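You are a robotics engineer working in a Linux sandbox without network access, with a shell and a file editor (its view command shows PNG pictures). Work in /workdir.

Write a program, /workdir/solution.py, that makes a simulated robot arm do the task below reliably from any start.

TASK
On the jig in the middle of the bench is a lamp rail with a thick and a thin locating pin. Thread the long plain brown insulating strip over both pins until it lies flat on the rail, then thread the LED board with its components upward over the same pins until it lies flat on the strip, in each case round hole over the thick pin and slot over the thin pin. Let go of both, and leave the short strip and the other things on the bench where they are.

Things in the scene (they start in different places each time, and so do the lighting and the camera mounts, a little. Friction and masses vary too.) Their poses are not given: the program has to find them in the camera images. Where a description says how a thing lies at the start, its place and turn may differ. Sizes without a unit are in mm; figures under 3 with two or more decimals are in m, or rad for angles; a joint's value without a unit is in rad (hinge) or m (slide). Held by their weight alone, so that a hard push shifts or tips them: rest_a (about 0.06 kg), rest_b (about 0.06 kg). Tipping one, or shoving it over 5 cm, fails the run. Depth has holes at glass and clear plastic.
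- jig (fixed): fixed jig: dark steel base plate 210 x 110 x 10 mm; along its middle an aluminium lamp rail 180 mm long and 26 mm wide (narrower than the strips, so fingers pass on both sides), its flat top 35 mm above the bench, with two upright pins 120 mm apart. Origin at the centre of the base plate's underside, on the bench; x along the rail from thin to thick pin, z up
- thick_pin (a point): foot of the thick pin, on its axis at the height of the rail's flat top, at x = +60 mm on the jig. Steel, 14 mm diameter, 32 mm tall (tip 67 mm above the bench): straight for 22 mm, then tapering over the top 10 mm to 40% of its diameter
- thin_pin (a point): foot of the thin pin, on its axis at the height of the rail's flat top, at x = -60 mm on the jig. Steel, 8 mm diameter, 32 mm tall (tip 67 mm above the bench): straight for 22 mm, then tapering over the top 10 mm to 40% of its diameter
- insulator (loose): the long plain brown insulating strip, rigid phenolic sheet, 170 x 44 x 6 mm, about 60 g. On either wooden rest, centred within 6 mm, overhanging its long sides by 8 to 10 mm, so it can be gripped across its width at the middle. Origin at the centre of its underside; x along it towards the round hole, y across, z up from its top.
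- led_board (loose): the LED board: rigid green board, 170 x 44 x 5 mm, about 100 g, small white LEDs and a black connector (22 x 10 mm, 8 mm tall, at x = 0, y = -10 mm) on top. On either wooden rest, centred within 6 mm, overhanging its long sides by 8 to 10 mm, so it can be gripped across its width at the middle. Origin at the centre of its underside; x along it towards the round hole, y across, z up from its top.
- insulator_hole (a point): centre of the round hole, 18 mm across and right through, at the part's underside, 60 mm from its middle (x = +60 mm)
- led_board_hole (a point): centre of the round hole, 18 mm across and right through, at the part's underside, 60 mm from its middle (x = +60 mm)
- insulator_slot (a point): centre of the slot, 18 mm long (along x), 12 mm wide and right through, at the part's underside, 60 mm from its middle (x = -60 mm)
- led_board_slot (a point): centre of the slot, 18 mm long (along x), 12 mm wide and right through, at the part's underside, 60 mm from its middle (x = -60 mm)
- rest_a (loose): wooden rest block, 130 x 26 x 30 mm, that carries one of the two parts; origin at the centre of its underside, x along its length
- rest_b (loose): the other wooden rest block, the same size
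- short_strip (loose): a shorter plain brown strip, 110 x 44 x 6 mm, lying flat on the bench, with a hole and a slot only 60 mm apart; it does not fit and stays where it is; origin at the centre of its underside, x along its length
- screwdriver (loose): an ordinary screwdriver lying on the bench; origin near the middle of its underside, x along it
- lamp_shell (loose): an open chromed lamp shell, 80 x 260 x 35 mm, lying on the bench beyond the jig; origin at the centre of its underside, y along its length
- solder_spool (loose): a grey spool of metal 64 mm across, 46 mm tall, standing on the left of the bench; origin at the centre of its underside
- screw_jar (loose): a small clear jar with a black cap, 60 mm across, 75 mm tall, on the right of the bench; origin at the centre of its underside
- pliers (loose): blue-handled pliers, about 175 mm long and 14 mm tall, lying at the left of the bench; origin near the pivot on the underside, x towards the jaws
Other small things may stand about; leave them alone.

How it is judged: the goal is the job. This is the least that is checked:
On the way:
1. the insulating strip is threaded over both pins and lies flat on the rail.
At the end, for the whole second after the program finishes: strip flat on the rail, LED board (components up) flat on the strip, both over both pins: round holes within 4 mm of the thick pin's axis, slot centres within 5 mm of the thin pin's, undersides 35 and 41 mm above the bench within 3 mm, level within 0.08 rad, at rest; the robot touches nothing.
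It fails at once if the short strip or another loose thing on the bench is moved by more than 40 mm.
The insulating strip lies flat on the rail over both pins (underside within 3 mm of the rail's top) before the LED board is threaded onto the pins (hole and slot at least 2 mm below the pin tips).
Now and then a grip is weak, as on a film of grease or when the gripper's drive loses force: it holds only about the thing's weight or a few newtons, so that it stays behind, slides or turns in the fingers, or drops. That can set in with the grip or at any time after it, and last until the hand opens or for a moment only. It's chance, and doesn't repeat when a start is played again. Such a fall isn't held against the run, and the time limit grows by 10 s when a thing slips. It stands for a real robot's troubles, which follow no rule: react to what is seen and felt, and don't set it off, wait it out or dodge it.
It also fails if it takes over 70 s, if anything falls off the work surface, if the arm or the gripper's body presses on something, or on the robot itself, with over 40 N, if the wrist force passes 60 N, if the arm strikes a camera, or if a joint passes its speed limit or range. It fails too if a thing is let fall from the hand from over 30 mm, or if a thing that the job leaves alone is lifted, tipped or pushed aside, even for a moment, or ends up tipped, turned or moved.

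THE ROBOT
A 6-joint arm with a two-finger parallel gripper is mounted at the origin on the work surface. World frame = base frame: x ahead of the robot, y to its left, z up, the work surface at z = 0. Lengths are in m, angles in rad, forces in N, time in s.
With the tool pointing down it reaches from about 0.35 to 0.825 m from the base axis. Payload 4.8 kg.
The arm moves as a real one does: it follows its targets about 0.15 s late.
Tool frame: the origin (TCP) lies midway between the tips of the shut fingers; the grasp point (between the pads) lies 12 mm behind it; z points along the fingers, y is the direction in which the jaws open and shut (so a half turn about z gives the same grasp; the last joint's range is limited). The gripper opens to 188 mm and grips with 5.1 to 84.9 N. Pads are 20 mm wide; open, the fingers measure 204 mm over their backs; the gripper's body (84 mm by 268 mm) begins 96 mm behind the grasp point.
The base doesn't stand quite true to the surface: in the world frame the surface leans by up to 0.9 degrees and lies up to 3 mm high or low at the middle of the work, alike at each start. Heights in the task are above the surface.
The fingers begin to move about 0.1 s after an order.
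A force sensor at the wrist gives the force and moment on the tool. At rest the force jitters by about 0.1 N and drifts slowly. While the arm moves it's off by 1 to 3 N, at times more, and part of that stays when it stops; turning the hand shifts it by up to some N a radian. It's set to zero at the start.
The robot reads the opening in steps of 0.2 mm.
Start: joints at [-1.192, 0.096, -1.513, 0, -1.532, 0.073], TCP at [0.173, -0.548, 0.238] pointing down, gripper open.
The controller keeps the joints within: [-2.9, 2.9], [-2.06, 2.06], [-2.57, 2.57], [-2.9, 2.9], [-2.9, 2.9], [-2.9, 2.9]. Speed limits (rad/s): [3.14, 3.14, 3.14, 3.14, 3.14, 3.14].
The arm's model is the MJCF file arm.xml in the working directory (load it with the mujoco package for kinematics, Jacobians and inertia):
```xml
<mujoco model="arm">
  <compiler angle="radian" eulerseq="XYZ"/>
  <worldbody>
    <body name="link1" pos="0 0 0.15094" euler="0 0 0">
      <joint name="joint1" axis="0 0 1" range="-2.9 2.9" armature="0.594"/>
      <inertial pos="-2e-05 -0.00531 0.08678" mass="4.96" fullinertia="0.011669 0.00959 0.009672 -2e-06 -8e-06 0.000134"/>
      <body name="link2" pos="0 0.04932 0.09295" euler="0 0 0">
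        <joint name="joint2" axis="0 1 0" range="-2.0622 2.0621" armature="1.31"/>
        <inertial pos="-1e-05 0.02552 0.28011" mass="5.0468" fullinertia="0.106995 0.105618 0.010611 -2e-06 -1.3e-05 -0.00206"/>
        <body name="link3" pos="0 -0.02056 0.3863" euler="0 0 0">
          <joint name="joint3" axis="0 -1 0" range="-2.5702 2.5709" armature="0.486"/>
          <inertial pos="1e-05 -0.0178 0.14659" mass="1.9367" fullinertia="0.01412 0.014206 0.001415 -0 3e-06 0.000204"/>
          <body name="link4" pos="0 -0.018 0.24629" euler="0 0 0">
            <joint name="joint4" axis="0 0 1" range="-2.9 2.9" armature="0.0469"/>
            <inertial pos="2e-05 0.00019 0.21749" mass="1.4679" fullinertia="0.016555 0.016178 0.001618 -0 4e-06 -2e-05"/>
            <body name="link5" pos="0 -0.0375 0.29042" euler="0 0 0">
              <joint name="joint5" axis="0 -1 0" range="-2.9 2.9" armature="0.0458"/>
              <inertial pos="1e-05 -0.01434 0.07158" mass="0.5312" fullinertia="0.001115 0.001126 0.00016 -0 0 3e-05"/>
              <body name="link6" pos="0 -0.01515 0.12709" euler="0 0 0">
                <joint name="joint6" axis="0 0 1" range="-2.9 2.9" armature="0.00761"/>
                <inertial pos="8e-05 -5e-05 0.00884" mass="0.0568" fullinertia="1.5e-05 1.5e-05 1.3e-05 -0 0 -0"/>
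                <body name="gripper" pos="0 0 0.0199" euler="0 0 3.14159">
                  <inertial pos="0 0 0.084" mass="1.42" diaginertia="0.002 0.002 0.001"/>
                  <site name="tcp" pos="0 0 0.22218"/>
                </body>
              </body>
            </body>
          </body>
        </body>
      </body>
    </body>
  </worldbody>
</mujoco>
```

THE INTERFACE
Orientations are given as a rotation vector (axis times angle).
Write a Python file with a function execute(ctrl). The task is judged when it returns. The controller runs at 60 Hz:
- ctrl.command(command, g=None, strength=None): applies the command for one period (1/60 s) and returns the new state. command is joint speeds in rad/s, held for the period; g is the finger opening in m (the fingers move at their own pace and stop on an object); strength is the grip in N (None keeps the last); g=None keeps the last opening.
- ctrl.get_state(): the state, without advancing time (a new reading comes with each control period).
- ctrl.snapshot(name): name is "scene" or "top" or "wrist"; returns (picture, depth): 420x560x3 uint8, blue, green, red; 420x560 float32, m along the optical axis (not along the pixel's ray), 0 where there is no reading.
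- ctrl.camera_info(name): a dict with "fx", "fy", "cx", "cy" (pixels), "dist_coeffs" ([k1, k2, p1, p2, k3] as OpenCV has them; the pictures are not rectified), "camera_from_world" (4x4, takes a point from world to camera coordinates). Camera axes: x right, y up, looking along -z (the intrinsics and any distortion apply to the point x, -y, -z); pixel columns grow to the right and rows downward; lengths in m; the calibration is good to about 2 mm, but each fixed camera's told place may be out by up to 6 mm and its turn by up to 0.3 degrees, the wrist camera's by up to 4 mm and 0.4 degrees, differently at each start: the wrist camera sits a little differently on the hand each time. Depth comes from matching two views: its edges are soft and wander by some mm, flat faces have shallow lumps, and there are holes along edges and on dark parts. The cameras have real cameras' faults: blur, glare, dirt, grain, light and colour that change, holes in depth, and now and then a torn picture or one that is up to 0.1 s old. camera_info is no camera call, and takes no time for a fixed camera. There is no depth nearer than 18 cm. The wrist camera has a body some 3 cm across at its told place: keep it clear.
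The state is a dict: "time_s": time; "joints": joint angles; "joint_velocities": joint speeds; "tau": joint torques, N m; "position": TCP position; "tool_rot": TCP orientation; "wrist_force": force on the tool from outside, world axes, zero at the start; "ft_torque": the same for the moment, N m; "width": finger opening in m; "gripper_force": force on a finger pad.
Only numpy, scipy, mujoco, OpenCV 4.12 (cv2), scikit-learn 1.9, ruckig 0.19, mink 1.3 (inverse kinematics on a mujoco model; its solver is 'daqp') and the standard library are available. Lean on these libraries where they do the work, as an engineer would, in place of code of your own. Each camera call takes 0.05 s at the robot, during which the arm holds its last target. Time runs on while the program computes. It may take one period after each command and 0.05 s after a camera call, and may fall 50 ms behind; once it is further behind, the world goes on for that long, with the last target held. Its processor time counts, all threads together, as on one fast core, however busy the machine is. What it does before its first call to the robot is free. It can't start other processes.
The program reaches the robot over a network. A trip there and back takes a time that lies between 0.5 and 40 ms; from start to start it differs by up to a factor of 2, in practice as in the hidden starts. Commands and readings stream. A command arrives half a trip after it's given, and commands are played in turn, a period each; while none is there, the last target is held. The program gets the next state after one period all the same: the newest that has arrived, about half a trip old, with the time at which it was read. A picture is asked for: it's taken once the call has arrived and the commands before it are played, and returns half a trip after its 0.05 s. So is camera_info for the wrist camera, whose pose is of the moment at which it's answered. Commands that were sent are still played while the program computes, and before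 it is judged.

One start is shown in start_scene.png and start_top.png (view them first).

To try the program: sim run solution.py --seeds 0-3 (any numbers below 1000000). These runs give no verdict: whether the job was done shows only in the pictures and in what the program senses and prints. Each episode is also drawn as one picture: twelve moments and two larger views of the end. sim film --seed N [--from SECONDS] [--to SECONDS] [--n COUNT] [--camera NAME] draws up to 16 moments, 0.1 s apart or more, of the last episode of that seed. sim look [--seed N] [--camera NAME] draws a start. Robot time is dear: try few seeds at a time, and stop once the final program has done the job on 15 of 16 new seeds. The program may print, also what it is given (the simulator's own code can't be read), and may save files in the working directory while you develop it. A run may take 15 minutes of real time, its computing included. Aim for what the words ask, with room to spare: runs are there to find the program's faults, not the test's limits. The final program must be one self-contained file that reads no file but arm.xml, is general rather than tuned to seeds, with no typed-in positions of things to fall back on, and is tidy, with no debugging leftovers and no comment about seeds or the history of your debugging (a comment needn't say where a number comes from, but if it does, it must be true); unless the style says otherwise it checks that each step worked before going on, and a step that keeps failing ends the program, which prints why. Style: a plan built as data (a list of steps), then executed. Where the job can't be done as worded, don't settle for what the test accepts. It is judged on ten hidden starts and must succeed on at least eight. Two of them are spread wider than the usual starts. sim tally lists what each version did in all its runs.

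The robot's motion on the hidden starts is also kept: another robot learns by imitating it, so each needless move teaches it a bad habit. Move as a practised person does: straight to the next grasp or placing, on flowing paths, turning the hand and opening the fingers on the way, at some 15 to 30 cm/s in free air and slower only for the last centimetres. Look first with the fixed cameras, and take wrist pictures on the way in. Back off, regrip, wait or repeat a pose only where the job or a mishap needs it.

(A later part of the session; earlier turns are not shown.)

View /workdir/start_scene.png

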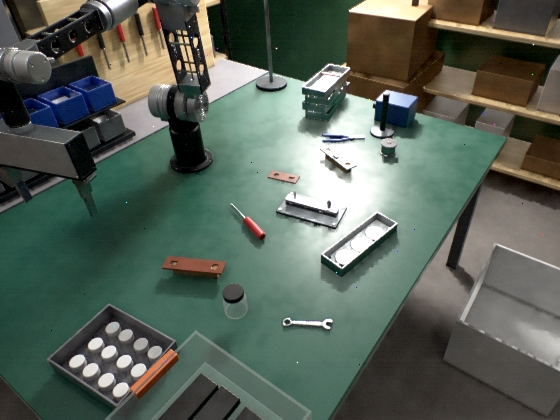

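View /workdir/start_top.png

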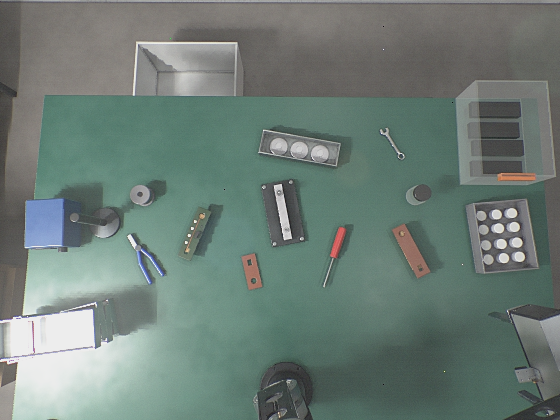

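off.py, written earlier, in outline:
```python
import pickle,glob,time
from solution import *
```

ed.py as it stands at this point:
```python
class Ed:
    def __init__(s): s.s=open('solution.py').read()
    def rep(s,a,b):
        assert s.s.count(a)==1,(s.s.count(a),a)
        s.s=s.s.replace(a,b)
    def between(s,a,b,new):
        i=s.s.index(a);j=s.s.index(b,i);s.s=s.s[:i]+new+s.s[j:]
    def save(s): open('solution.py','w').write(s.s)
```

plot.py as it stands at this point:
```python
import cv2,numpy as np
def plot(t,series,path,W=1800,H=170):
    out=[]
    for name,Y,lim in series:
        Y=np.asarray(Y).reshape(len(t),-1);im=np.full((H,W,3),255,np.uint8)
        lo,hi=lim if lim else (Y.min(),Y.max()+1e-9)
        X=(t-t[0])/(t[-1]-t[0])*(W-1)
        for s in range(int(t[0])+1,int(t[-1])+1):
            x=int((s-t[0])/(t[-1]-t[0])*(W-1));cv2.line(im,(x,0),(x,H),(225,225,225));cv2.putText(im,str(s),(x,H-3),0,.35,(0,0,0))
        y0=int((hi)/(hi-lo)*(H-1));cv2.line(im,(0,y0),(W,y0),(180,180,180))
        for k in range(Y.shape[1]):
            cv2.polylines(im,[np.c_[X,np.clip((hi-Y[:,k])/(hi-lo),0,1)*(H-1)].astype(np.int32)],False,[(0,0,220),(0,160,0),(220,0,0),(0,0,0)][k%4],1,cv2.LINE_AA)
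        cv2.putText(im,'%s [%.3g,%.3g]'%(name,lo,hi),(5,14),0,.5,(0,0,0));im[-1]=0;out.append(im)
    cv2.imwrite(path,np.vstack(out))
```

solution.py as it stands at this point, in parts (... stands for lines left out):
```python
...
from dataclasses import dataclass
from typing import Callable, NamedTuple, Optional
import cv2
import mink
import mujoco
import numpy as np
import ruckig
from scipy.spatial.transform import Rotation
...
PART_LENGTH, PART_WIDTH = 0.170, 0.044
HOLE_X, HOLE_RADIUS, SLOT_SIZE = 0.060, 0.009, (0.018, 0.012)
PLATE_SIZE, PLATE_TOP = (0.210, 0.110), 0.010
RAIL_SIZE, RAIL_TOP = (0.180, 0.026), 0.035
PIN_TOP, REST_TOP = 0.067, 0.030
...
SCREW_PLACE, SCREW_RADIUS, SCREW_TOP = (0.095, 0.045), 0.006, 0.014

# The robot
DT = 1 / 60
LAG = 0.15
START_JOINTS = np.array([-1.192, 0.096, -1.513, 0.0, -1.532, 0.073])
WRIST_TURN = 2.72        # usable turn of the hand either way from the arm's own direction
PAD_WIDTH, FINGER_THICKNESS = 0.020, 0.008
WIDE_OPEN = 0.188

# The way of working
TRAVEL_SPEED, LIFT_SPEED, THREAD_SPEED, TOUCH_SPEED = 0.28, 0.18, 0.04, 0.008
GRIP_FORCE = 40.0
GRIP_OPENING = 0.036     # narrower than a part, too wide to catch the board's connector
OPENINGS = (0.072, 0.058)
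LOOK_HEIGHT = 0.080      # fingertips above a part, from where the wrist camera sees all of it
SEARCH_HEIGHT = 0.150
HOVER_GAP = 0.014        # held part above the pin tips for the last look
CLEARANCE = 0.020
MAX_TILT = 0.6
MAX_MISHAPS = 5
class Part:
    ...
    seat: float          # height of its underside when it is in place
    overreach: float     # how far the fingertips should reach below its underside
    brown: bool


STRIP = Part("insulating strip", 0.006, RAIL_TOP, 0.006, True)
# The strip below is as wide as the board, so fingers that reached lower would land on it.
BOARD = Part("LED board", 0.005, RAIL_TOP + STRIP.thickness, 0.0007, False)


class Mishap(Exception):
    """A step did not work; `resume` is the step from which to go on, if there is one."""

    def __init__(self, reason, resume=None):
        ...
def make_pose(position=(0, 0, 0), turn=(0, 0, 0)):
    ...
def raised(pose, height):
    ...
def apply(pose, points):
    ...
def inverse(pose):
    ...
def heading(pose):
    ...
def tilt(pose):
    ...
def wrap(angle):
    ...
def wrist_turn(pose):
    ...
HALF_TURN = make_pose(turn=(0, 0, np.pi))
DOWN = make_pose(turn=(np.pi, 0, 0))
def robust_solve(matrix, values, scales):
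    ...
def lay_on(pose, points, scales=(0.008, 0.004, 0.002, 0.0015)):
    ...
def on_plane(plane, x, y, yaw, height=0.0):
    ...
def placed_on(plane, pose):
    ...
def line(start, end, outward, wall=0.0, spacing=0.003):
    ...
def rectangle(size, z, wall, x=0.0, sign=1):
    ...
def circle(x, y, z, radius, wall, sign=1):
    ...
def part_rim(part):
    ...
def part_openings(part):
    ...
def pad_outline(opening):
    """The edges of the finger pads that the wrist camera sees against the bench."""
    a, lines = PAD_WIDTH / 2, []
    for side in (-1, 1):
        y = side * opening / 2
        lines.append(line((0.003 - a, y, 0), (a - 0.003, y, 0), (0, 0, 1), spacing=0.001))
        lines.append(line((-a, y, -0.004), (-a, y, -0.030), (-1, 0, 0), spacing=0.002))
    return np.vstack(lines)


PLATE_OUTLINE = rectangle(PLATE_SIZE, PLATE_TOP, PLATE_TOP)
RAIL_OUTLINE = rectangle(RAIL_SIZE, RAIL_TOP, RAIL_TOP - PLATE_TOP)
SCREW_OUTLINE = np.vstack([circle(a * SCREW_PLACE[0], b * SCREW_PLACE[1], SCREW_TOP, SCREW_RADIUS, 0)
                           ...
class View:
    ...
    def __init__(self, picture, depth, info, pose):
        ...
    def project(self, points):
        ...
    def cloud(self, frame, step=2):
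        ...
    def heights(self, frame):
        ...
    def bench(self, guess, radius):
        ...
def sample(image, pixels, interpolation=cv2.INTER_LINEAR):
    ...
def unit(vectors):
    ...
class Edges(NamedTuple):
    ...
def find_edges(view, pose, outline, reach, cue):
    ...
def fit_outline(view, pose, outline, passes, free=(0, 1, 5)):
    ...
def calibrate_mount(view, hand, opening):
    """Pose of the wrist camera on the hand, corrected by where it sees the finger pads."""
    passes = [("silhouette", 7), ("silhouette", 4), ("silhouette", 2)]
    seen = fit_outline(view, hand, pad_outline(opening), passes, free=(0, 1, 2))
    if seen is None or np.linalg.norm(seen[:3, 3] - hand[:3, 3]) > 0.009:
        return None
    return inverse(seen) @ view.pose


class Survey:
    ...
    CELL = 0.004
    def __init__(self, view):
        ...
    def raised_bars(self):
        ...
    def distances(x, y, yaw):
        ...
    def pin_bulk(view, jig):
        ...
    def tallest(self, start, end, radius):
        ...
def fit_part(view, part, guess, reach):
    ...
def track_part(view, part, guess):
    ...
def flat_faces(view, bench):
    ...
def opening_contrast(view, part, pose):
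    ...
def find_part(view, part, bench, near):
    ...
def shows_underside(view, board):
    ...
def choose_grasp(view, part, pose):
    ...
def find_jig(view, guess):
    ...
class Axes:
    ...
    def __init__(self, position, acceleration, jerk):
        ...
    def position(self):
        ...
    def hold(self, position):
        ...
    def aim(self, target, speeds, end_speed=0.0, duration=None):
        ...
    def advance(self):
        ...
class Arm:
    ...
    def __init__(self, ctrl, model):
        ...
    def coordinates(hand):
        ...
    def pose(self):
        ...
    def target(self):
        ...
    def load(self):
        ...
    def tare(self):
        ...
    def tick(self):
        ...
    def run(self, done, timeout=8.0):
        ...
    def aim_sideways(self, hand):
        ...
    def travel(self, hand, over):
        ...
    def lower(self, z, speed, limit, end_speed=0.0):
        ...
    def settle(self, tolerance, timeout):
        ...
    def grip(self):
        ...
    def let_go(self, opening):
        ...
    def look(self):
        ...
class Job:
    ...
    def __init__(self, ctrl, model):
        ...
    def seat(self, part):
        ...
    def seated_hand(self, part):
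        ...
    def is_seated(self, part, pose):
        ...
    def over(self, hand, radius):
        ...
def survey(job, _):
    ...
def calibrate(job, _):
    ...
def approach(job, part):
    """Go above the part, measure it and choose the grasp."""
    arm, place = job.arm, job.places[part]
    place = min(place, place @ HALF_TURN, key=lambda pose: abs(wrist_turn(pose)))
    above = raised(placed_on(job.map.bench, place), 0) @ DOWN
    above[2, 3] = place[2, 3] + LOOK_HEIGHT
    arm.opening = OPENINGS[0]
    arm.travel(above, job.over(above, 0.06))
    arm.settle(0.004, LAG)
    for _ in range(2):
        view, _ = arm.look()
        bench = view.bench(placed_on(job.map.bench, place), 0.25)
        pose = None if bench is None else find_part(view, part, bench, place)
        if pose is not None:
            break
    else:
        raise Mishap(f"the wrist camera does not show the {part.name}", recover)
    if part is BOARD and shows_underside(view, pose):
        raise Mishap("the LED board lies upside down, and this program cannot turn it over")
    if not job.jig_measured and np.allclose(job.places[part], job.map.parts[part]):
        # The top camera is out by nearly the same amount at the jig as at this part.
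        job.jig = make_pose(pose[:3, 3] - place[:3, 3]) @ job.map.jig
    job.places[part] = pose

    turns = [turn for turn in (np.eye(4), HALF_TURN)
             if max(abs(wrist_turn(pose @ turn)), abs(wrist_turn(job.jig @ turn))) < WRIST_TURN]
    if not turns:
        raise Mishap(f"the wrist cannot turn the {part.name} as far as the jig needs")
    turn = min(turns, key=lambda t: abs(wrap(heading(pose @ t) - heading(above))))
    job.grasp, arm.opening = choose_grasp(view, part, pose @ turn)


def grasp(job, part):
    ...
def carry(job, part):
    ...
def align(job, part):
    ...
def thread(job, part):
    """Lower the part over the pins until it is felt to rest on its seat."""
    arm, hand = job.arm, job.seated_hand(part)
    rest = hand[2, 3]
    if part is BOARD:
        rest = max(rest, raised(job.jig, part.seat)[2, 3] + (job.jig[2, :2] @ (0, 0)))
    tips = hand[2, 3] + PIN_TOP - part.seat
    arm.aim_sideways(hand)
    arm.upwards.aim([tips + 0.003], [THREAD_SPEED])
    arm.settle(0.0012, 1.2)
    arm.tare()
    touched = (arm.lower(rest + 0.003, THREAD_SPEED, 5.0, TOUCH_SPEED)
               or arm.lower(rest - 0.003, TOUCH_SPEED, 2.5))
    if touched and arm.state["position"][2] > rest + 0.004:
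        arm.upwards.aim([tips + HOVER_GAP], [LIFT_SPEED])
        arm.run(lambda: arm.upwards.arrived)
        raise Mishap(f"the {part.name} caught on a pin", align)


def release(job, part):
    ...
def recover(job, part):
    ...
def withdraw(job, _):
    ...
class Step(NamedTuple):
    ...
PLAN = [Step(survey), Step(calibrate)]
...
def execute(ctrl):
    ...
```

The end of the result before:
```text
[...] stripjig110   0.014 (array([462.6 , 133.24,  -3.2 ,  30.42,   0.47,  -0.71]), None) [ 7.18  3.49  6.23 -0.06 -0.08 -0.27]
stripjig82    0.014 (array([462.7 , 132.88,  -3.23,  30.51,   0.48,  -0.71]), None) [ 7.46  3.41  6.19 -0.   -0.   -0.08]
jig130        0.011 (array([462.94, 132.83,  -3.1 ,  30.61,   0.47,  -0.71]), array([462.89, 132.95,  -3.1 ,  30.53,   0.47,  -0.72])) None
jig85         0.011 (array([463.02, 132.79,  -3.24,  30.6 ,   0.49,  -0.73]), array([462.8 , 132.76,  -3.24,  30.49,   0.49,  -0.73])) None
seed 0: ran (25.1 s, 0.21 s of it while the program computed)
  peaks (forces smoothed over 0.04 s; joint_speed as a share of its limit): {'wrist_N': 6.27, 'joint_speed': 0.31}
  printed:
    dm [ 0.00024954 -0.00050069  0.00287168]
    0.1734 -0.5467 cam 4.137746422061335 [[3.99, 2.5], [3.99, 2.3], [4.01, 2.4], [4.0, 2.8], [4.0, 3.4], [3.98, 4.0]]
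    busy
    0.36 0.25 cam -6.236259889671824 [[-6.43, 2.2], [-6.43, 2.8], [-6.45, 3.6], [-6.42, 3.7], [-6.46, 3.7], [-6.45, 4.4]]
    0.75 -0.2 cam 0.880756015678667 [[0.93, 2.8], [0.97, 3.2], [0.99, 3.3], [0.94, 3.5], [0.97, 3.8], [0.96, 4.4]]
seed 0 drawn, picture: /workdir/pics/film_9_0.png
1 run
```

```bash
cd /workdir; cat > cal.py <<'E'
from off import *
for fn in sorted(glob.glob('data/p*.pkl')):
    d=pickle.load(open(fn,'rb'));hand=make_pose(d['state']['position'],d['state']['tool_rot'])
    w=mk(*d['wrist'][0],d['wrist_info']);m=calibrate_mount(w,hand,d['state']['width'])
    b=placed_on(w.bench(make_pose((.17,-.55,0)),.25),hand);dm=(m-inverse(hand)@w.pose)[:3,3]*1e3
    print(fn,dm,'true z err %.2f'%(b[2,3]*1e3-4.0),f(b)[4:])
E
python cal.py
```

```text
data/p0_941.pkl [-0.14  2.93  3.85] true z err 1.44 [-0.59  0.04]
data/p1_943.pkl [-2.1   0.28  4.86] true z err 0.03 [-0.56  0.12]
data/p2_939.pkl [ 0.22 -0.52  2.9 ] true z err -0.34 [-0.63  0.28]
data/p3_940.pkl [ 1.03 -0.53  2.24] true z err -0.39 [-0.7  -0.23]
data/p4_2348.pkl [-4.92 -0.8   1.85] true z err -1.08 [-0.7  -0.09]
data/p5_2345.pkl [-3.01  0.08 -0.1 ] true z err -1.57 [-0.58  0.02]
```

```bash
cd /workdir; python - <<'E'
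from ed import Ed
e=Ed()
e.rep("WIDE_OPEN = 0.188\n","PAD_SETBACK = 0.003      # the pads look this much shorter than they feel on touching the bench\n")
e.rep('''        lines.append(line((0.003 - a, y, 0), (a - 0.003, y, 0), (0, 0, 1), spacing=0.001))
        lines.append(line((-a, y, -0.004), (-a, y, -0.030), (-1, 0, 0), spacing=0.002))''','''        lines.append(line((0.003 - a, y, z), (a - 0.003, y, z), (0, 0, 1), spacing=0.001))
        lines.append(line((-a, y, z - 0.003), (-a, y, z - 0.028), (-1, 0, 0), spacing=0.002))''')
e.rep("a, lines = PAD_WIDTH / 2, []","a, z, lines = PAD_WIDTH / 2, -PAD_SETBACK, []")
e.rep('''    return inverse(seen) @ view.pose
''','''    # Along the line of sight the pads are no surer than the told place, so meet it halfway.
    sight = unit(hand[:3, 3] - view.pose[:3, 3])
    seen[:3, 3] -= 0.5 * sight * (sight @ (seen[:3, 3] - hand[:3, 3]))
    return inverse(seen) @ view.pose
''')
e.rep('''    if part is BOARD:
        rest = max(rest, raised(job.jig, part.seat)[2, 3] + (job.jig[2, :2] @ (0, 0)))''','''    if part is BOARD:        # the fingertips may be the first to meet the strip
        rest = max(rest, on_plane(job.jig, *hand[:2, 3], 0, part.seat)[2, 3])''')
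e.rep("above = raised(placed_on(job.map.bench, place), 0) @ DOWN","above = placed_on(job.map.bench, place) @ DOWN")
e.rep("0.0007, False","0.001, False")
e.save()
E
python cal.py
cat > wrap.py <<'E'

# ---- development wrapper
import pickle as _pk, os as _os, traceback as _tb
_execute=execute
_L=dict(views=[],log=[],ev=[])
def _f(p): return None if p is None else np.round(np.r_[p[:3,3]*1e3,np.degrees(Rotation.from_matrix(p[:3,:3]).as_euler('ZYX'))],1).tolist()
_cur=[None,None]
_vi=View.__init__
def _v(self,picture,depth,info,pose):
    _L['views'].append(dict(im=picture,z=depth,info=info,pose=pose,step=_cur[0],t=_cur[1].arm.state['time_s'],hand=_cur[1].arm.pose,jig=_cur[1].jig,in_hand=_cur[1].in_hand,places={p.name:x for p,x in _cur[1].places.items()}));_vi(self,picture,depth,info,pose)
View.__init__=_v
_tick=Arm.tick
HOOK=None
def _t(self):
    try:
        if HOOK: HOOK(self,_cur)
        _tick(self)
    finally:
        s=self.state;_L['log'].append(np.r_[s['time_s'],s['position'],self.sideways.position[:2],self.upwards.position,s['wrist_force'],self.load,s['width'],s['gripper_force'],s['joints']])
Arm.tick=_t
_W={}
def _wrap(fn):
    def w(job,part):
        _cur[:]=[(fn.__name__,part and part.name),job];t0=job.arm.state['time_s'];n=len(_L['log']);j0=job.jig;h0=job.in_hand;nv=len(_L['views'])
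        fn(job,part);s=job.arm.state;x=''
        F=np.array(_L['log'][n:] or [np.zeros(21)])[:,10:13]
        if fn.__name__=='approach': x=_f(job.places[part])
        if fn.__name__=='grasp': x='w %.1f err %s F %s'%(s['width']*1e3,np.round((s['position']-job.grasp[:3,3])*1e3,1),abs(F).max(0).round(1))
        if fn.__name__=='align': x='hand %s djig %s'%(_f(DOWN@job.in_hand),_f(inverse(j0)@job.jig))
        if fn.__name__=='thread': x='err %s F %s'%(np.round((s['position']-job.seated_hand(part)[:3,3])*1e3,1),abs(F[len(F)//3:]).max(0).round(1))
        if fn.__name__=='release': x=_f(inverse(job.seat(part))@_L['tp'])
        if fn.__name__=='recover': x=_f(job.places[part])
        if x: print('%5.1f %-8s v%d'%(s['time_s'],fn.__name__,len(_L['views'])-nv),x)
    w.__name__=fn.__name__;return w
_tp=track_part
def track_part(*a):
    _L['tp']=_tp(*a);return _L['tp']
for _n in 'survey calibrate recover approach grasp carry align thread release withdraw'.split():
    _W[globals()[_n]]=globals()[_n]=_wrap(globals()[_n])
PLAN=[s._replace(action=globals()[s.action.__name__]) for s in PLAN]
def execute(ctrl):
    try:_execute(ctrl)
    except Exception: print(_tb.format_exc())
    n='data/r%d.pkl'%_os.getpid();print(n);_pk.dump(_L,open(n,'wb'))
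E
sed -i 's/    _W\[globals()\[_n\]\]=globals/    globals/' wrap.py
cat > go.sh <<'E'
cat solution.py wrap.py $2 > dev.py; sim run dev.py --seeds $1
E
sh go.sh 0-3
```

```text
data/p0_941.pkl [-0.02  2.86  0.31] true z err 1.44 [-0.59  0.04]
data/p1_943.pkl [-1.63  0.18  0.7 ] true z err 0.03 [-0.56  0.12]
data/p2_939.pkl [ 0.19 -0.48  0.02] true z err -0.34 [-0.63  0.28]
data/p3_940.pkl [ 0.85 -0.48 -0.23] true z err -0.39 [-0.7  -0.23]
data/p4_2348.pkl [-4.84 -0.83 -1.4 ] true z err -1.08 [-0.7  -0.09]
data/p5_2345.pkl [-3.3   0.2  -2.22] true z err -1.57 [-0.58  0.02]
seed 0: ran (27.14 s, 0.14 s of it while the program computed)
  peaks (forces smoothed over 0.04 s; joint_speed as a share of its limit): {'wrist_N': 4.17, 'joint_speed': 0.45}
  printed:
      2.3 approach v1 [478.8, -338.3, 37.8, 7.8, 0.1, -0.3]
      3.9 grasp    v0 w 43.6 err [-0.1  0.  -0.2] F [0.8 1.5 1.9]
      6.0 align    v1 hand [-0.5, -0.1, 12.8, -0.0, -0.2, -0.3] djig [0.1, 0.9, -1.5, -0.2, 0.1, 0.2]
      7.6 thread   v0 err [-0.1 -0.   1.8] F [0.9 0.7 2.8]
    7.8 s, release: the insulating strip does not lie flat on both pins
      8.9 recover  v1 [553.5, -93.3, 42.3, -33.9, -0.3, -0.7]
      9.6 approach v1 [556.4, -94.2, 38.4, -33.7, -0.6, -0.0]
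     11.1 grasp    v0 w 43.6 err [-0.2 -0.2 -0.1] F [1.  1.4 2.1]
     12.1 align    v1 hand [-1.7, -0.1, 14.1, 0.0, 0.2, -0.3] djig [-1.6, 0.1, -0.2, 0.2, 0.1, 0.0]
     13.7 thread   v0 err [-0.1 -0.1  2. ] F [0.6 0.9 3. ]
    the insulating strip is in place
     14.0 release  v2 [0.3, -0.2, 2.0, 0.1, 0.0, -0.2]
     16.9 approach v1 [622.5, 238.4, 29.3, -69.1, -1.0, -0.1]
     20.9 grasp    v0 w 43.6 err [ 0.  -0.1 -0.2] F [ 5.7 11.8  1.9]
     23.3 align    v1 hand [-3.2, -0.2, 6.8, -0.2, 0.4, 1.2] djig [-0.1, -1.3, 0.1, -0.0, 0.0, 0.0]
     24.9 thread   v0 err [-0.1 -0.   2.7] F [1.2 0.5 2.8]
    the LED board is in place
     25.1 release  v1 [-0.3, -0.4, 2.3, -0.2, 0.0, 0.6]
    done
    data/r7588.pkl
seed 1: ran (29.12 s, 0.15 s of it while the program computed)
  peaks (forces smoothed over 0.04 s; joint_speed as a share of its limit): {'wrist_N': 7.07, 'joint_speed': 0.41}
  printed:
      2.4 approach v1 [454.0, -234.4, 36.7, -19.5, -0.2, -0.4]
      4.0 grasp    v0 w 43.6 err [-0.1 -0.  -0.1] F [1.2 2.3 2.1]
      6.5 align    v1 hand [-0.0, 0.6, 12.9, -0.2, -0.0, -0.1] djig [0.5, 0.7, -1.9, 0.1, 0.2, -0.2]
      8.2 thread   v0 err [-0.1 -0.   1.4] F [0.5 1.  2.6]
    the insulating strip is in place
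      8.4 release  v1 [0.7, -0.1, 0.8, 0.1, 0.0, 0.3]
     10.1 approach v1 [589.5, 270.6, 29.7, -11.6, -0.2, -0.6]
     11.6 grasp    v0 w 43.4 err [-0.3 -0.1 -0.2] F [1.4 1.5 2.4]
     13.3 align    v1 hand [0.7, 0.6, 6.3, 0.2, 0.1, 0.2] djig [-1.9, -0.2, -0.5, 0.0, 0.0, 0.0]
     14.8 thread   v0 err [-0.1 -0.1  2.4] F [0.8 0.7 2.5]
    15.1 s, release: the LED board does not lie flat on both pins
     16.1 recover  v1 [463.4, 131.0, 45.6, 30.8, 0.5, 0.2]
     16.8 approach v1 [465.4, 132.0, 41.8, 30.7, 0.4, -0.2]
     18.3 grasp    v0 w 43.4 err [-0.  -0.1 -0.1] F [1.2 1.1 2.1]
     19.2 align    v1 hand [-2.1, 0.6, 7.0, 0.0, 0.1, 0.0] djig [0.5, 0.7, 0.2, -0.2, 0.1, 0.0]
     20.8 thread   v0 err [-0.2 -0.1  2.2] F [0.6 0.7 2.5]
    21.1 s, release: the LED board does not lie flat on both pins
     22.1 recover  v1 [461.9, 130.4, 45.2, 30.5, 0.5, -0.3]
     22.7 approach v1 [465.7, 132.3, 41.2, 30.4, 0.2, -0.4]
     24.3 grasp    v0 w 43.6 err [-0.1 -0.  -0.1] F [0.9 0.9 1.6]
     25.2 align    v1 hand [-2.4, 0.4, 7.6, 0.3, 0.2, 0.2] djig [1.3, -0.4, 0.3, -0.1, -0.1, -0.0]
     26.9 thread   v0 err [-0.2 -0.   2.2] F [0.7 0.3 2.8]
    the LED board is in place
     27.1 release  v1 [-0.7, -0.1, 1.7, -0.3, 0.1, 0.5]
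    done
    data/r7589.pkl
seed 2: ran (40.88 s, 0.14 s of it while the program computed)
  peaks (forces smoothed over 0.04 s; joint_speed as a share of its limit): {'wrist_N': 5.48, 'joint_speed': 0.23}
  printed:
      2.7 approach v1 [579.3, -298.0, 37.6, -12.3, -0.3, -0.9]
      4.2 grasp    v0 w 43.6 err [-0.1 -0.1 -0.1] F [0.9 0.9 2. ]
    4.7 s, carry: the part slipped out of the fingers
      7.8 recover  v1 [573.8, -296.6, 37.7, -12.5, -0.2, -1.1]
      8.5 approach v1 [580.7, -298.6, 35.9, -12.5, -0.6, -1.0]
     10.0 grasp    v0 w 43.6 err [-0.1  0.  -0.2] F [1.6 0.6 2.4]
     12.1 align    v1 hand [-6.8, 0.3, 14.1, -0.2, 0.3, 0.1] djig [-1.6, -0.3, -1.1, -0.2, 0.1, -0.2]
     13.8 thread   v0 err [-0.1  0.   1.7] F [0.5 1.3 2.7]
    14.1 s, release: the insulating strip does not lie flat on both pins
     15.2 recover  v1 [466.6, -96.2, 45.5, 151.3, 0.3, 1.0]
     15.8 approach v1 [469.7, -98.1, 37.4, -28.7, -0.5, -0.9]
     17.4 grasp    v0 w 43.6 err [-0.1 -0.1 -0.1] F [1.  1.2 1.3]
     18.4 align    v1 hand [1.2, 0.3, 13.5, 0.3, 0.0, 0.3] djig [-0.2, 0.3, -0.4, 0.1, 0.1, -0.0]
     20.0 thread   v0 err [-0.1 -0.   2.1] F [0.6 0.5 2.7]
    20.3 s, release: the insulating strip does not lie flat on both pins
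     21.4 recover  v1 [467.7, -96.8, 42.7, -28.6, -0.4, -1.1]
     22.1 approach v1 [473.5, -99.0, 38.7, -28.7, -0.6, -0.9]
     23.6 grasp    v0 w 43.6 err [-0.1 -0.2 -0.1] F [1.  1.5 2.5]
     24.6 align    v1 hand [-4.1, 0.3, 13.3, 0.1, 0.2, 0.1] djig [-0.6, -0.2, 0.2, -0.0, 0.1, -0.0]
     26.6 thread   v0 err [-0.1 -0.1  1.9] F [0.6 1.5 2.7]
    26.9 s, release: the insulating strip does not lie flat on both pins
     28.1 recover  v1 [468.1, -96.5, 40.8, -28.7, -0.5, -0.9]
     28.7 approach v1 [472.6, -100.0, 31.5, -28.7, -0.6, -0.6]
     30.3 grasp    v0 w 43.6 err [-0.1  0.1 -0.1] F [1.3 1.1 2.2]
     31.4 align    v1 hand [-4.5, 0.4, 20.5, -0.1, 0.1, -0.1] djig [0.4, -0.1, -0.1, -0.0, -0.0, -0.0]
     33.1 thread   v0 err [-0.2 -0.2  2. ] F [0.4 0.4 2.5]
    33.3 s, release: the insulating strip does not lie flat on both pins
     34.5 recover  v1 [465.6, -96.0, 42.7, -28.7, -0.4, -0.8]
     35.1 approach v1 [467.7, -98.0, 36.8, -28.5, -0.3, -0.9]
     36.7 grasp    v0 w 43.6 err [-0.1 -0.1 -0.1] F [0.9 1.2 2.5]
     37.7 align    v1 hand [1.0, 0.3, 15.2, 0.1, -0.3, 0.1] djig [0.6, 0.3, 0.0, -0.0, -0.1, 0.0]
     39.3 thread   v0 err [-0.1  0.3  2. ] F [0.5 0.6 2.9]
    39.6 s, release: the insulating strip does not lie flat on both pins
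    giving up: the insulating strip does not lie flat on both pins
    data/r7591.pkl
seed 3: ran (17.98 s, 0.15 s of it while the program computed)
  peaks (forces smoothed over 0.04 s; joint_speed as a share of its limit): {'wrist_N': 3.67, 'joint_speed': 0.18}
  printed:
      2.6 approach v1 [494.5, -212.0, 35.9, -32.7, -0.4, -0.5]
      4.1 grasp    v0 w 43.6 err [-0.1 -0.  -0.1] F [1.8 1.5 2.2]
      6.1 align    v1 hand [0.3, 0.3, 12.9, 0.0, 0.1, 0.2] djig [0.4, -0.4, -0.6, -0.1, 0.2, 0.2]
      8.2 thread   v0 err [-0.1  0.   1.7] F [1.2 0.7 2.7]
    the insulating strip is in place
      8.4 release  v1 [-0.5, -0.1, 1.8, -0.0, 0.2, 0.1]
     10.4 approach v1 [494.3, 254.0, 28.5, 2.0, 0.0, -0.4]
     12.0 grasp    v0 w 43.4 err [-0.1 -0.1 -0.1] F [0.9 1.2 1.7]
     14.1 align    v1 hand [0.6, 0.4, 6.8, 0.4, 0.0, 0.3] djig [-0.6, -1.8, 0.2, 0.1, 0.1, 0.0]
     15.8 thread   v0 err [-0.1 -0.1  2.6] F [0.6 0.5 2.8]
    the LED board is in place
     16.0 release  v1 [-0.1, -0.5, 1.8, -0.2, 0.0, 0.3]
    done
    data/r7593.pkl
seed 0 drawn, picture: /workdir/pics/film_13_0.png
seed 1 drawn, picture: /workdir/pics/film_13_1.png
seed 2 drawn, picture: /workdir/pics/film_13_2.png
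seed 3 drawn, picture: /workdir/pics/film_13_3.png
4 run
```

```bash
cd /workdir; cat > tim.py <<'E'
from off import *
import sys
from plot import plot
pl=np.linalg.solve([[.1734,-.5467,1],[.36,.25,1],[.75,-.2,1]],[4.,-6.45,.95])/1e3;print(pl*1e3)
for fn in sys.argv[1:]:
    L=pickle.load(open(fn,'rb'));g=np.array(L['log']);print(fn)
    for d in L['views'][2:]:
        v=View(d['im'],d['z'],d['info'],d['pose']);h=d['hand'];b=placed_on(v.bench(make_pose((*h[:2,3],0)),.25),h)
        e=(b[2,3]-pl@[*h[:2,3],1])*1e3;k=g[:,0]<=d['t'];T=np.r_[g[k,0],d['t']];Z=np.r_[g[k,3],h[2,3]]
        print(d['step'][0].ljust(9),'%.2f dt %.3f err %.1f'%(d['t'],d['t']-T[-2],e),np.array([e+(np.interp(d['t']-u,T,Z)-h[2,3])*1e3 for u in(.03,.05,.07,.09,.12,.15)]))
E
python tim.py data/r7588.pkl data/r7589.pkl data/r7591.pkl data/r7593.pkl
cat > pl.py <<'E'
import sys,pickle,numpy as np
from plot import plot
L=pickle.load(open(sys.argv[1],'rb'));g=np.array(L['log'])
if len(sys.argv)>2:g=g[(g[:,0]>float(sys.argv[2]))&(g[:,0]<float(sys.argv[3]))]
t=g[:,0];k=np.r_[True,np.diff(t)>0];g=g[k];t=t[k];v=np.gradient(g[:,1:4],t,axis=0)
plot(t,[('xy',g[:,1:3],None),('z',g[:,[3,6]],None),('v',np.c_[v,np.linalg.norm(v,axis=1)],(-.35,.35)),('exy',(g[:,1:3]-g[:,4:6])*1e3,(-6,6)),('load',g[:,10:13],(-8,8)),('w',g[:,13],(.03,.08)),('gf',g[:,14],(0,45))],'pics/a.png')
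E
python pl.py data/r7591.pkl 0 15
```

View /workdir/pics/a.png

```text
[  3.02 -13.82  -4.08]
data/r7588.pkl
approach  2.28 dt 0.050 err -0.0 [0.14 0.25 0.39 0.61 1.12 1.87]
align     5.95 dt 0.050 err -1.4 [-0.4   0.28  1.12  2.05  3.57  5.28]
release   7.78 dt 0.050 err 0.7 [0.61 0.57 0.83 1.15 1.33 1.32]
release   7.84 dt 0.108 err 0.3 [0.31 0.31 0.32 0.32 0.48 0.94]
recover   8.93 dt 0.050 err 2.6 [  1.15   0.15  -1.35  -3.11  -6.32 -10.23]
approach  9.57 dt 0.050 err -1.4 [-0.45  0.18  1.16  2.33  4.4   6.82]
align     12.14 dt 0.050 err -1.6 [-0.42  0.39  1.18  1.85  2.54  2.62]
release   13.95 dt 0.058 err 0.7 [0.6  0.55 0.69 0.97 1.25 1.28]
release   14.00 dt 0.108 err 0.5 [0.5  0.5  0.49 0.49 0.64 1.07]
approach  16.85 dt 0.050 err -0.5 [-0.29 -0.18 -0.16 -0.14 -0.07 -0.04]
align     23.28 dt 0.050 err -1.5 [-0.43  0.3   1.    1.74  2.85  3.86]
release   25.14 dt 0.058 err 0.5 [0.48 0.48 0.63 0.87 1.03 1.06]
data/r7589.pkl
approach  2.44 dt 0.050 err 0.2 [0.82 1.21 1.73 2.32 3.35 4.62]
align     6.49 dt 0.050 err -0.6 [0.33 0.97 1.85 2.82 4.43 6.35]
release   8.38 dt 0.058 err 0.2 [0.18 0.15 0.26 0.54 0.86 0.88]
approach  10.05 dt 0.050 err 0.6 [0.7  0.75 0.73 0.76 0.82 0.83]
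align     13.28 dt 0.050 err -1.1 [0.15 1.   2.03 3.1  4.74 6.33]
release   15.02 dt 0.050 err 0.9 [0.91 0.88 1.01 1.24 1.34 1.37]
release   15.07 dt 0.108 err 0.8 [0.82 0.81 0.81 0.8  0.86 1.17]
recover   16.09 dt 0.050 err 4.0 [ 2.27  1.15 -0.45 -2.33 -5.63 -9.55]
approach  16.76 dt 0.050 err 0.1 [0.71 1.12 1.82 2.67 4.24 6.13]
align     19.25 dt 0.058 err -0.9 [0.06 0.72 1.31 1.76 2.13 2.07]
release   21.02 dt 0.050 err 1.0 [0.95 0.92 1.04 1.28 1.44 1.41]
release   21.07 dt 0.100 err 0.8 [0.85 0.84 0.84 0.84 0.96 1.3 ]
recover   22.10 dt 0.050 err 3.5 [ 2.09  1.12 -0.29 -1.96 -5.01 -8.65]
approach  22.73 dt 0.058 err -0.5 [0.52 1.19 2.03 3.16 5.09 7.27]
align     25.21 dt 0.050 err -0.6 [0.35 0.98 1.41 1.68 1.83 1.74]
release   27.12 dt 0.050 err 0.8 [0.85 0.86 1.04 1.22 1.26 1.29]
data/r7591.pkl
approach  2.68 dt 0.050 err -0.1 [-0.03  0.03  0.13  0.29  0.64  1.15]
recover   7.79 dt 0.058 err -0.0 [-0.02 -0.02 -0.02 -0.04 -0.02 -0.01]
approach  8.49 dt 0.050 err -1.9 [-1.54 -1.29 -0.77 -0.09  1.31  3.32]
align     12.07 dt 0.058 err -1.5 [-0.63 -0.03  0.69  1.68  3.46  5.82]
release   14.07 dt 0.050 err 0.3 [0.23 0.19 0.33 0.58 0.75 0.74]
release   14.12 dt 0.100 err 0.1 [0.12 0.12 0.12 0.13 0.27 0.65]
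recover   15.22 dt 0.058 err 6.0 [ 4.44  3.42  2.09  0.42 -2.68 -6.37]
approach  15.82 dt 0.050 err -2.2 [-0.7   0.29  1.61  3.15  5.67  8.29]
align     18.44 dt 0.050 err -1.9 [-0.64  0.22  1.3   2.44  3.97  4.71]
release   20.23 dt 0.058 err 0.3 [0.28 0.24 0.32 0.68 1.02 1.03]
release   20.28 dt 0.108 err 0.0 [0.02 0.02 0.03 0.03 0.14 0.66]
recover   21.39 dt 0.058 err 3.1 [ 1.68  0.71 -0.52 -2.19 -5.22 -8.85]
approach  22.06 dt 0.050 err -1.0 [-0.25  0.26  1.07  2.06  3.87  6.1 ]
align     24.62 dt 0.050 err -1.8 [-0.58  0.2   1.04  1.77  2.64  3.08]
release   26.87 dt 0.058 err 0.3 [0.22 0.19 0.26 0.53 0.83 0.82]
release   26.92 dt 0.108 err 0.0 [0.03 0.04 0.04 0.05 0.13 0.54]
recover   28.10 dt 0.050 err 1.2 [ 0.65  0.28 -0.3  -1.   -2.5  -4.53]
approach  28.73 dt 0.058 err -8.2 [-6.75 -5.77 -4.57 -3.04 -0.3   2.79]
align     31.38 dt 0.050 err -1.9 [-0.6   0.24  1.29  2.32  3.62  4.43]
release   33.27 dt 0.050 err 0.3 [0.22 0.19 0.27 0.41 0.51 0.51]
release   33.33 dt 0.108 err 0.1 [0.08 0.08 0.08 0.08 0.12 0.31]
recover   34.47 dt 0.050 err 3.1 [  1.44   0.31  -1.32  -3.21  -6.57 -10.47]
approach  35.08 dt 0.058 err -2.8 [-1.27 -0.23  1.    2.53  5.26  8.4 ]
align     37.69 dt 0.050 err -1.8 [-0.6   0.21  1.27  2.36  3.76  4.46]
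release   39.52 dt 0.050 err 0.4 [0.25 0.16 0.44 0.81 1.04 1.03]
release   39.58 dt 0.108 err 0.0 [0.02 0.02 0.01 0.   0.14 0.67]
data/r7593.pkl
approach  2.56 dt 0.050 err -0.5 [-0.17  0.02  0.33  0.79  1.63  2.74]
align     6.06 dt 0.050 err -1.4 [-0.54  0.05  0.91  1.87  3.72  5.91]
release   8.40 dt 0.058 err 0.4 [0.32 0.29 0.41 0.68 0.93 0.91]
approach  10.45 dt 0.050 err -0.6 [-0.35 -0.19 -0.04  0.15  0.4   0.66]
align     14.05 dt 0.050 err -1.2 [-0.45  0.06  0.79  1.7   3.26  4.92]
release   15.98 dt 0.050 err 0.2 [0.23 0.24 0.42 0.53 0.57 0.57]
```

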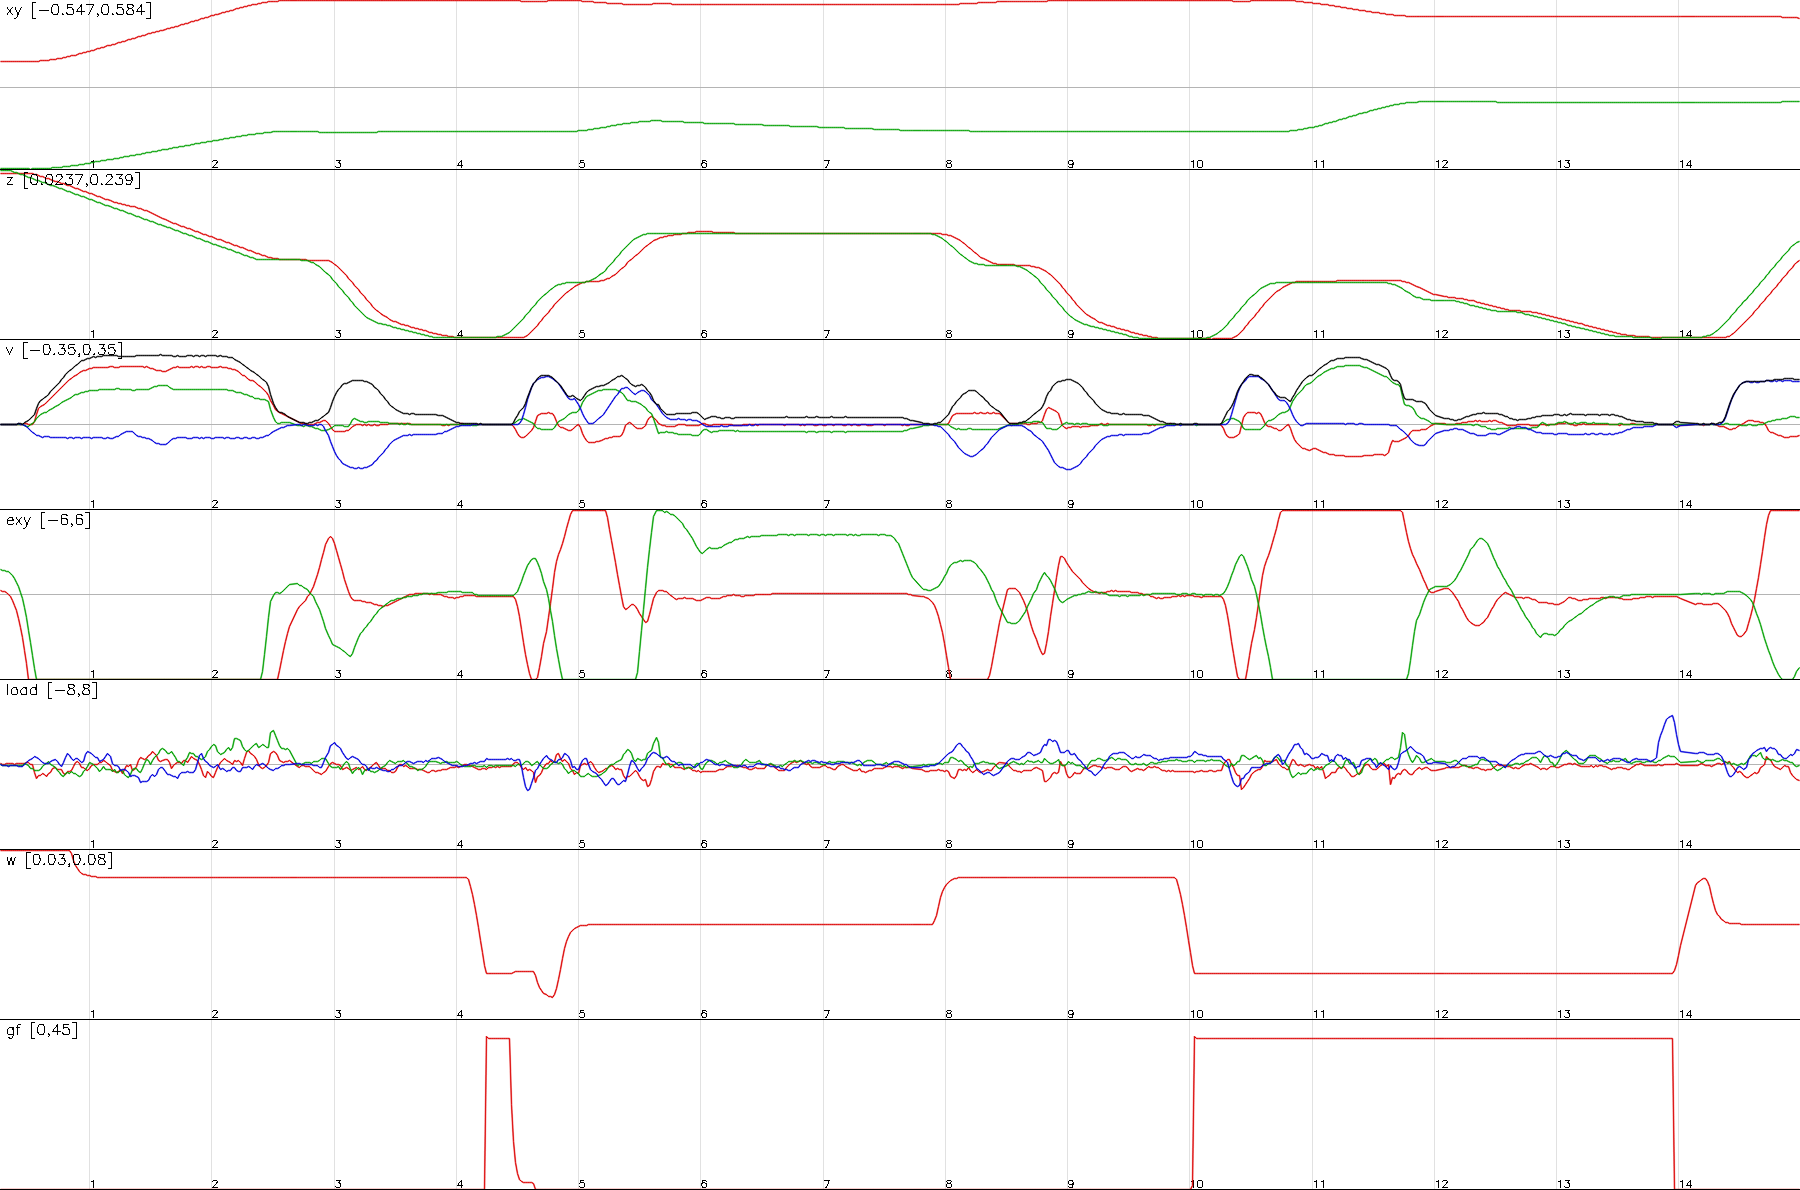

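```bash
cd /workdir; cat > top.py <<'E'
from off import *
import sys
V=[]
for fn in sorted(glob.glob('data/p*.pkl')):
    d=pickle.load(open(fn,'rb'));V+=[(fn,mk(*d['top'][k],d['top_info'])) for k in(0,1)]
for fn in sorted(glob.glob('data/r*.pkl')):
    d=pickle.load(open(fn,'rb'))['views'][0];V.append((fn,View(d['im'],d['z'],d['info'],d['pose'])))
def ct(v,part,p):
    e=find_edges(v,p,(lambda o:o[abs(o[:,7])>.85])(part_openings(part)),0.5,'silhouette');return e
def lens(v,p):
    body=np.median(sample(v.colour,v.project(apply(p,np.array([[[x,y,0] for x in(-.076,.076,-.04,.04,-.06,.06) for y in(-.016,.016)]]))))[0],0)
    g=lambda ys:np.linalg.norm(sample(v.colour,v.project(apply(p,np.array([[[.06+x,y,-.001] for x in np.linspace(-.004,.004,5) for y in ys]]))))[0]-body,axis=1).mean()
    return g([-.0075,.0075])/(g([-.003,0,.003])+3)
ims=[]
for fn,v in V:
    s=Survey(v);o=[]
    for part in(STRIP,BOARD):
        p=s.parts[part];o+=[np.degrees(heading(p)),lens(v,p)-lens(v,p@HALF_TURN)]
    print(fn,np.array(o),'%.0f %.2f'%(np.degrees(heading(s.jig)),s.pin_bulk(v,s.jig)-s.pin_bulk(v,s.jig@HALF_TURN)))
E
python top.py
```

```text
data/p0_941.pkl [-19.38   0.34 -11.02   0.09] 31 0.42
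data/p0_941.pkl [-19.37   0.33 -11.34   0.1 ] 31 0.49
data/p1_943.pkl [-32.48   0.2    2.35   0.28] 5 0.35
data/p1_943.pkl [-32.51   0.27   2.29   0.3 ] 5 0.27
data/p2_939.pkl [  7.75   0.18 -69.37   0.28] -33 0.27
data/p2_939.pkl [  7.76   0.2  -69.45   0.26] -33 0.28
data/p3_940.pkl [-11.84   0.28 -28.82   0.29] -28 0.39
data/p3_940.pkl [-11.71   0.3  -29.22   0.25] -28 0.37
data/p4_2348.pkl [-30.72   0.28 -27.77   0.32] -15 0.23
data/p4_2348.pkl [-30.71   0.28 -27.85   0.36] -15 0.24
data/p5_2345.pkl [-28.58   0.44  17.99   0.39] -29 0.20
data/p5_2345.pkl [-28.58   0.41  18.06   0.42] -29 0.30
data/r7588.pkl [  7.75   0.18 -69.37   0.28] -33 0.27
data/r7589.pkl [-19.38   0.34 -11.02   0.09] 31 0.42
data/r7591.pkl [-11.89   0.31 -29.03   0.36] -28 0.24
data/r7593.pkl [-32.48   0.2    2.35   0.28] 5 0.35
```

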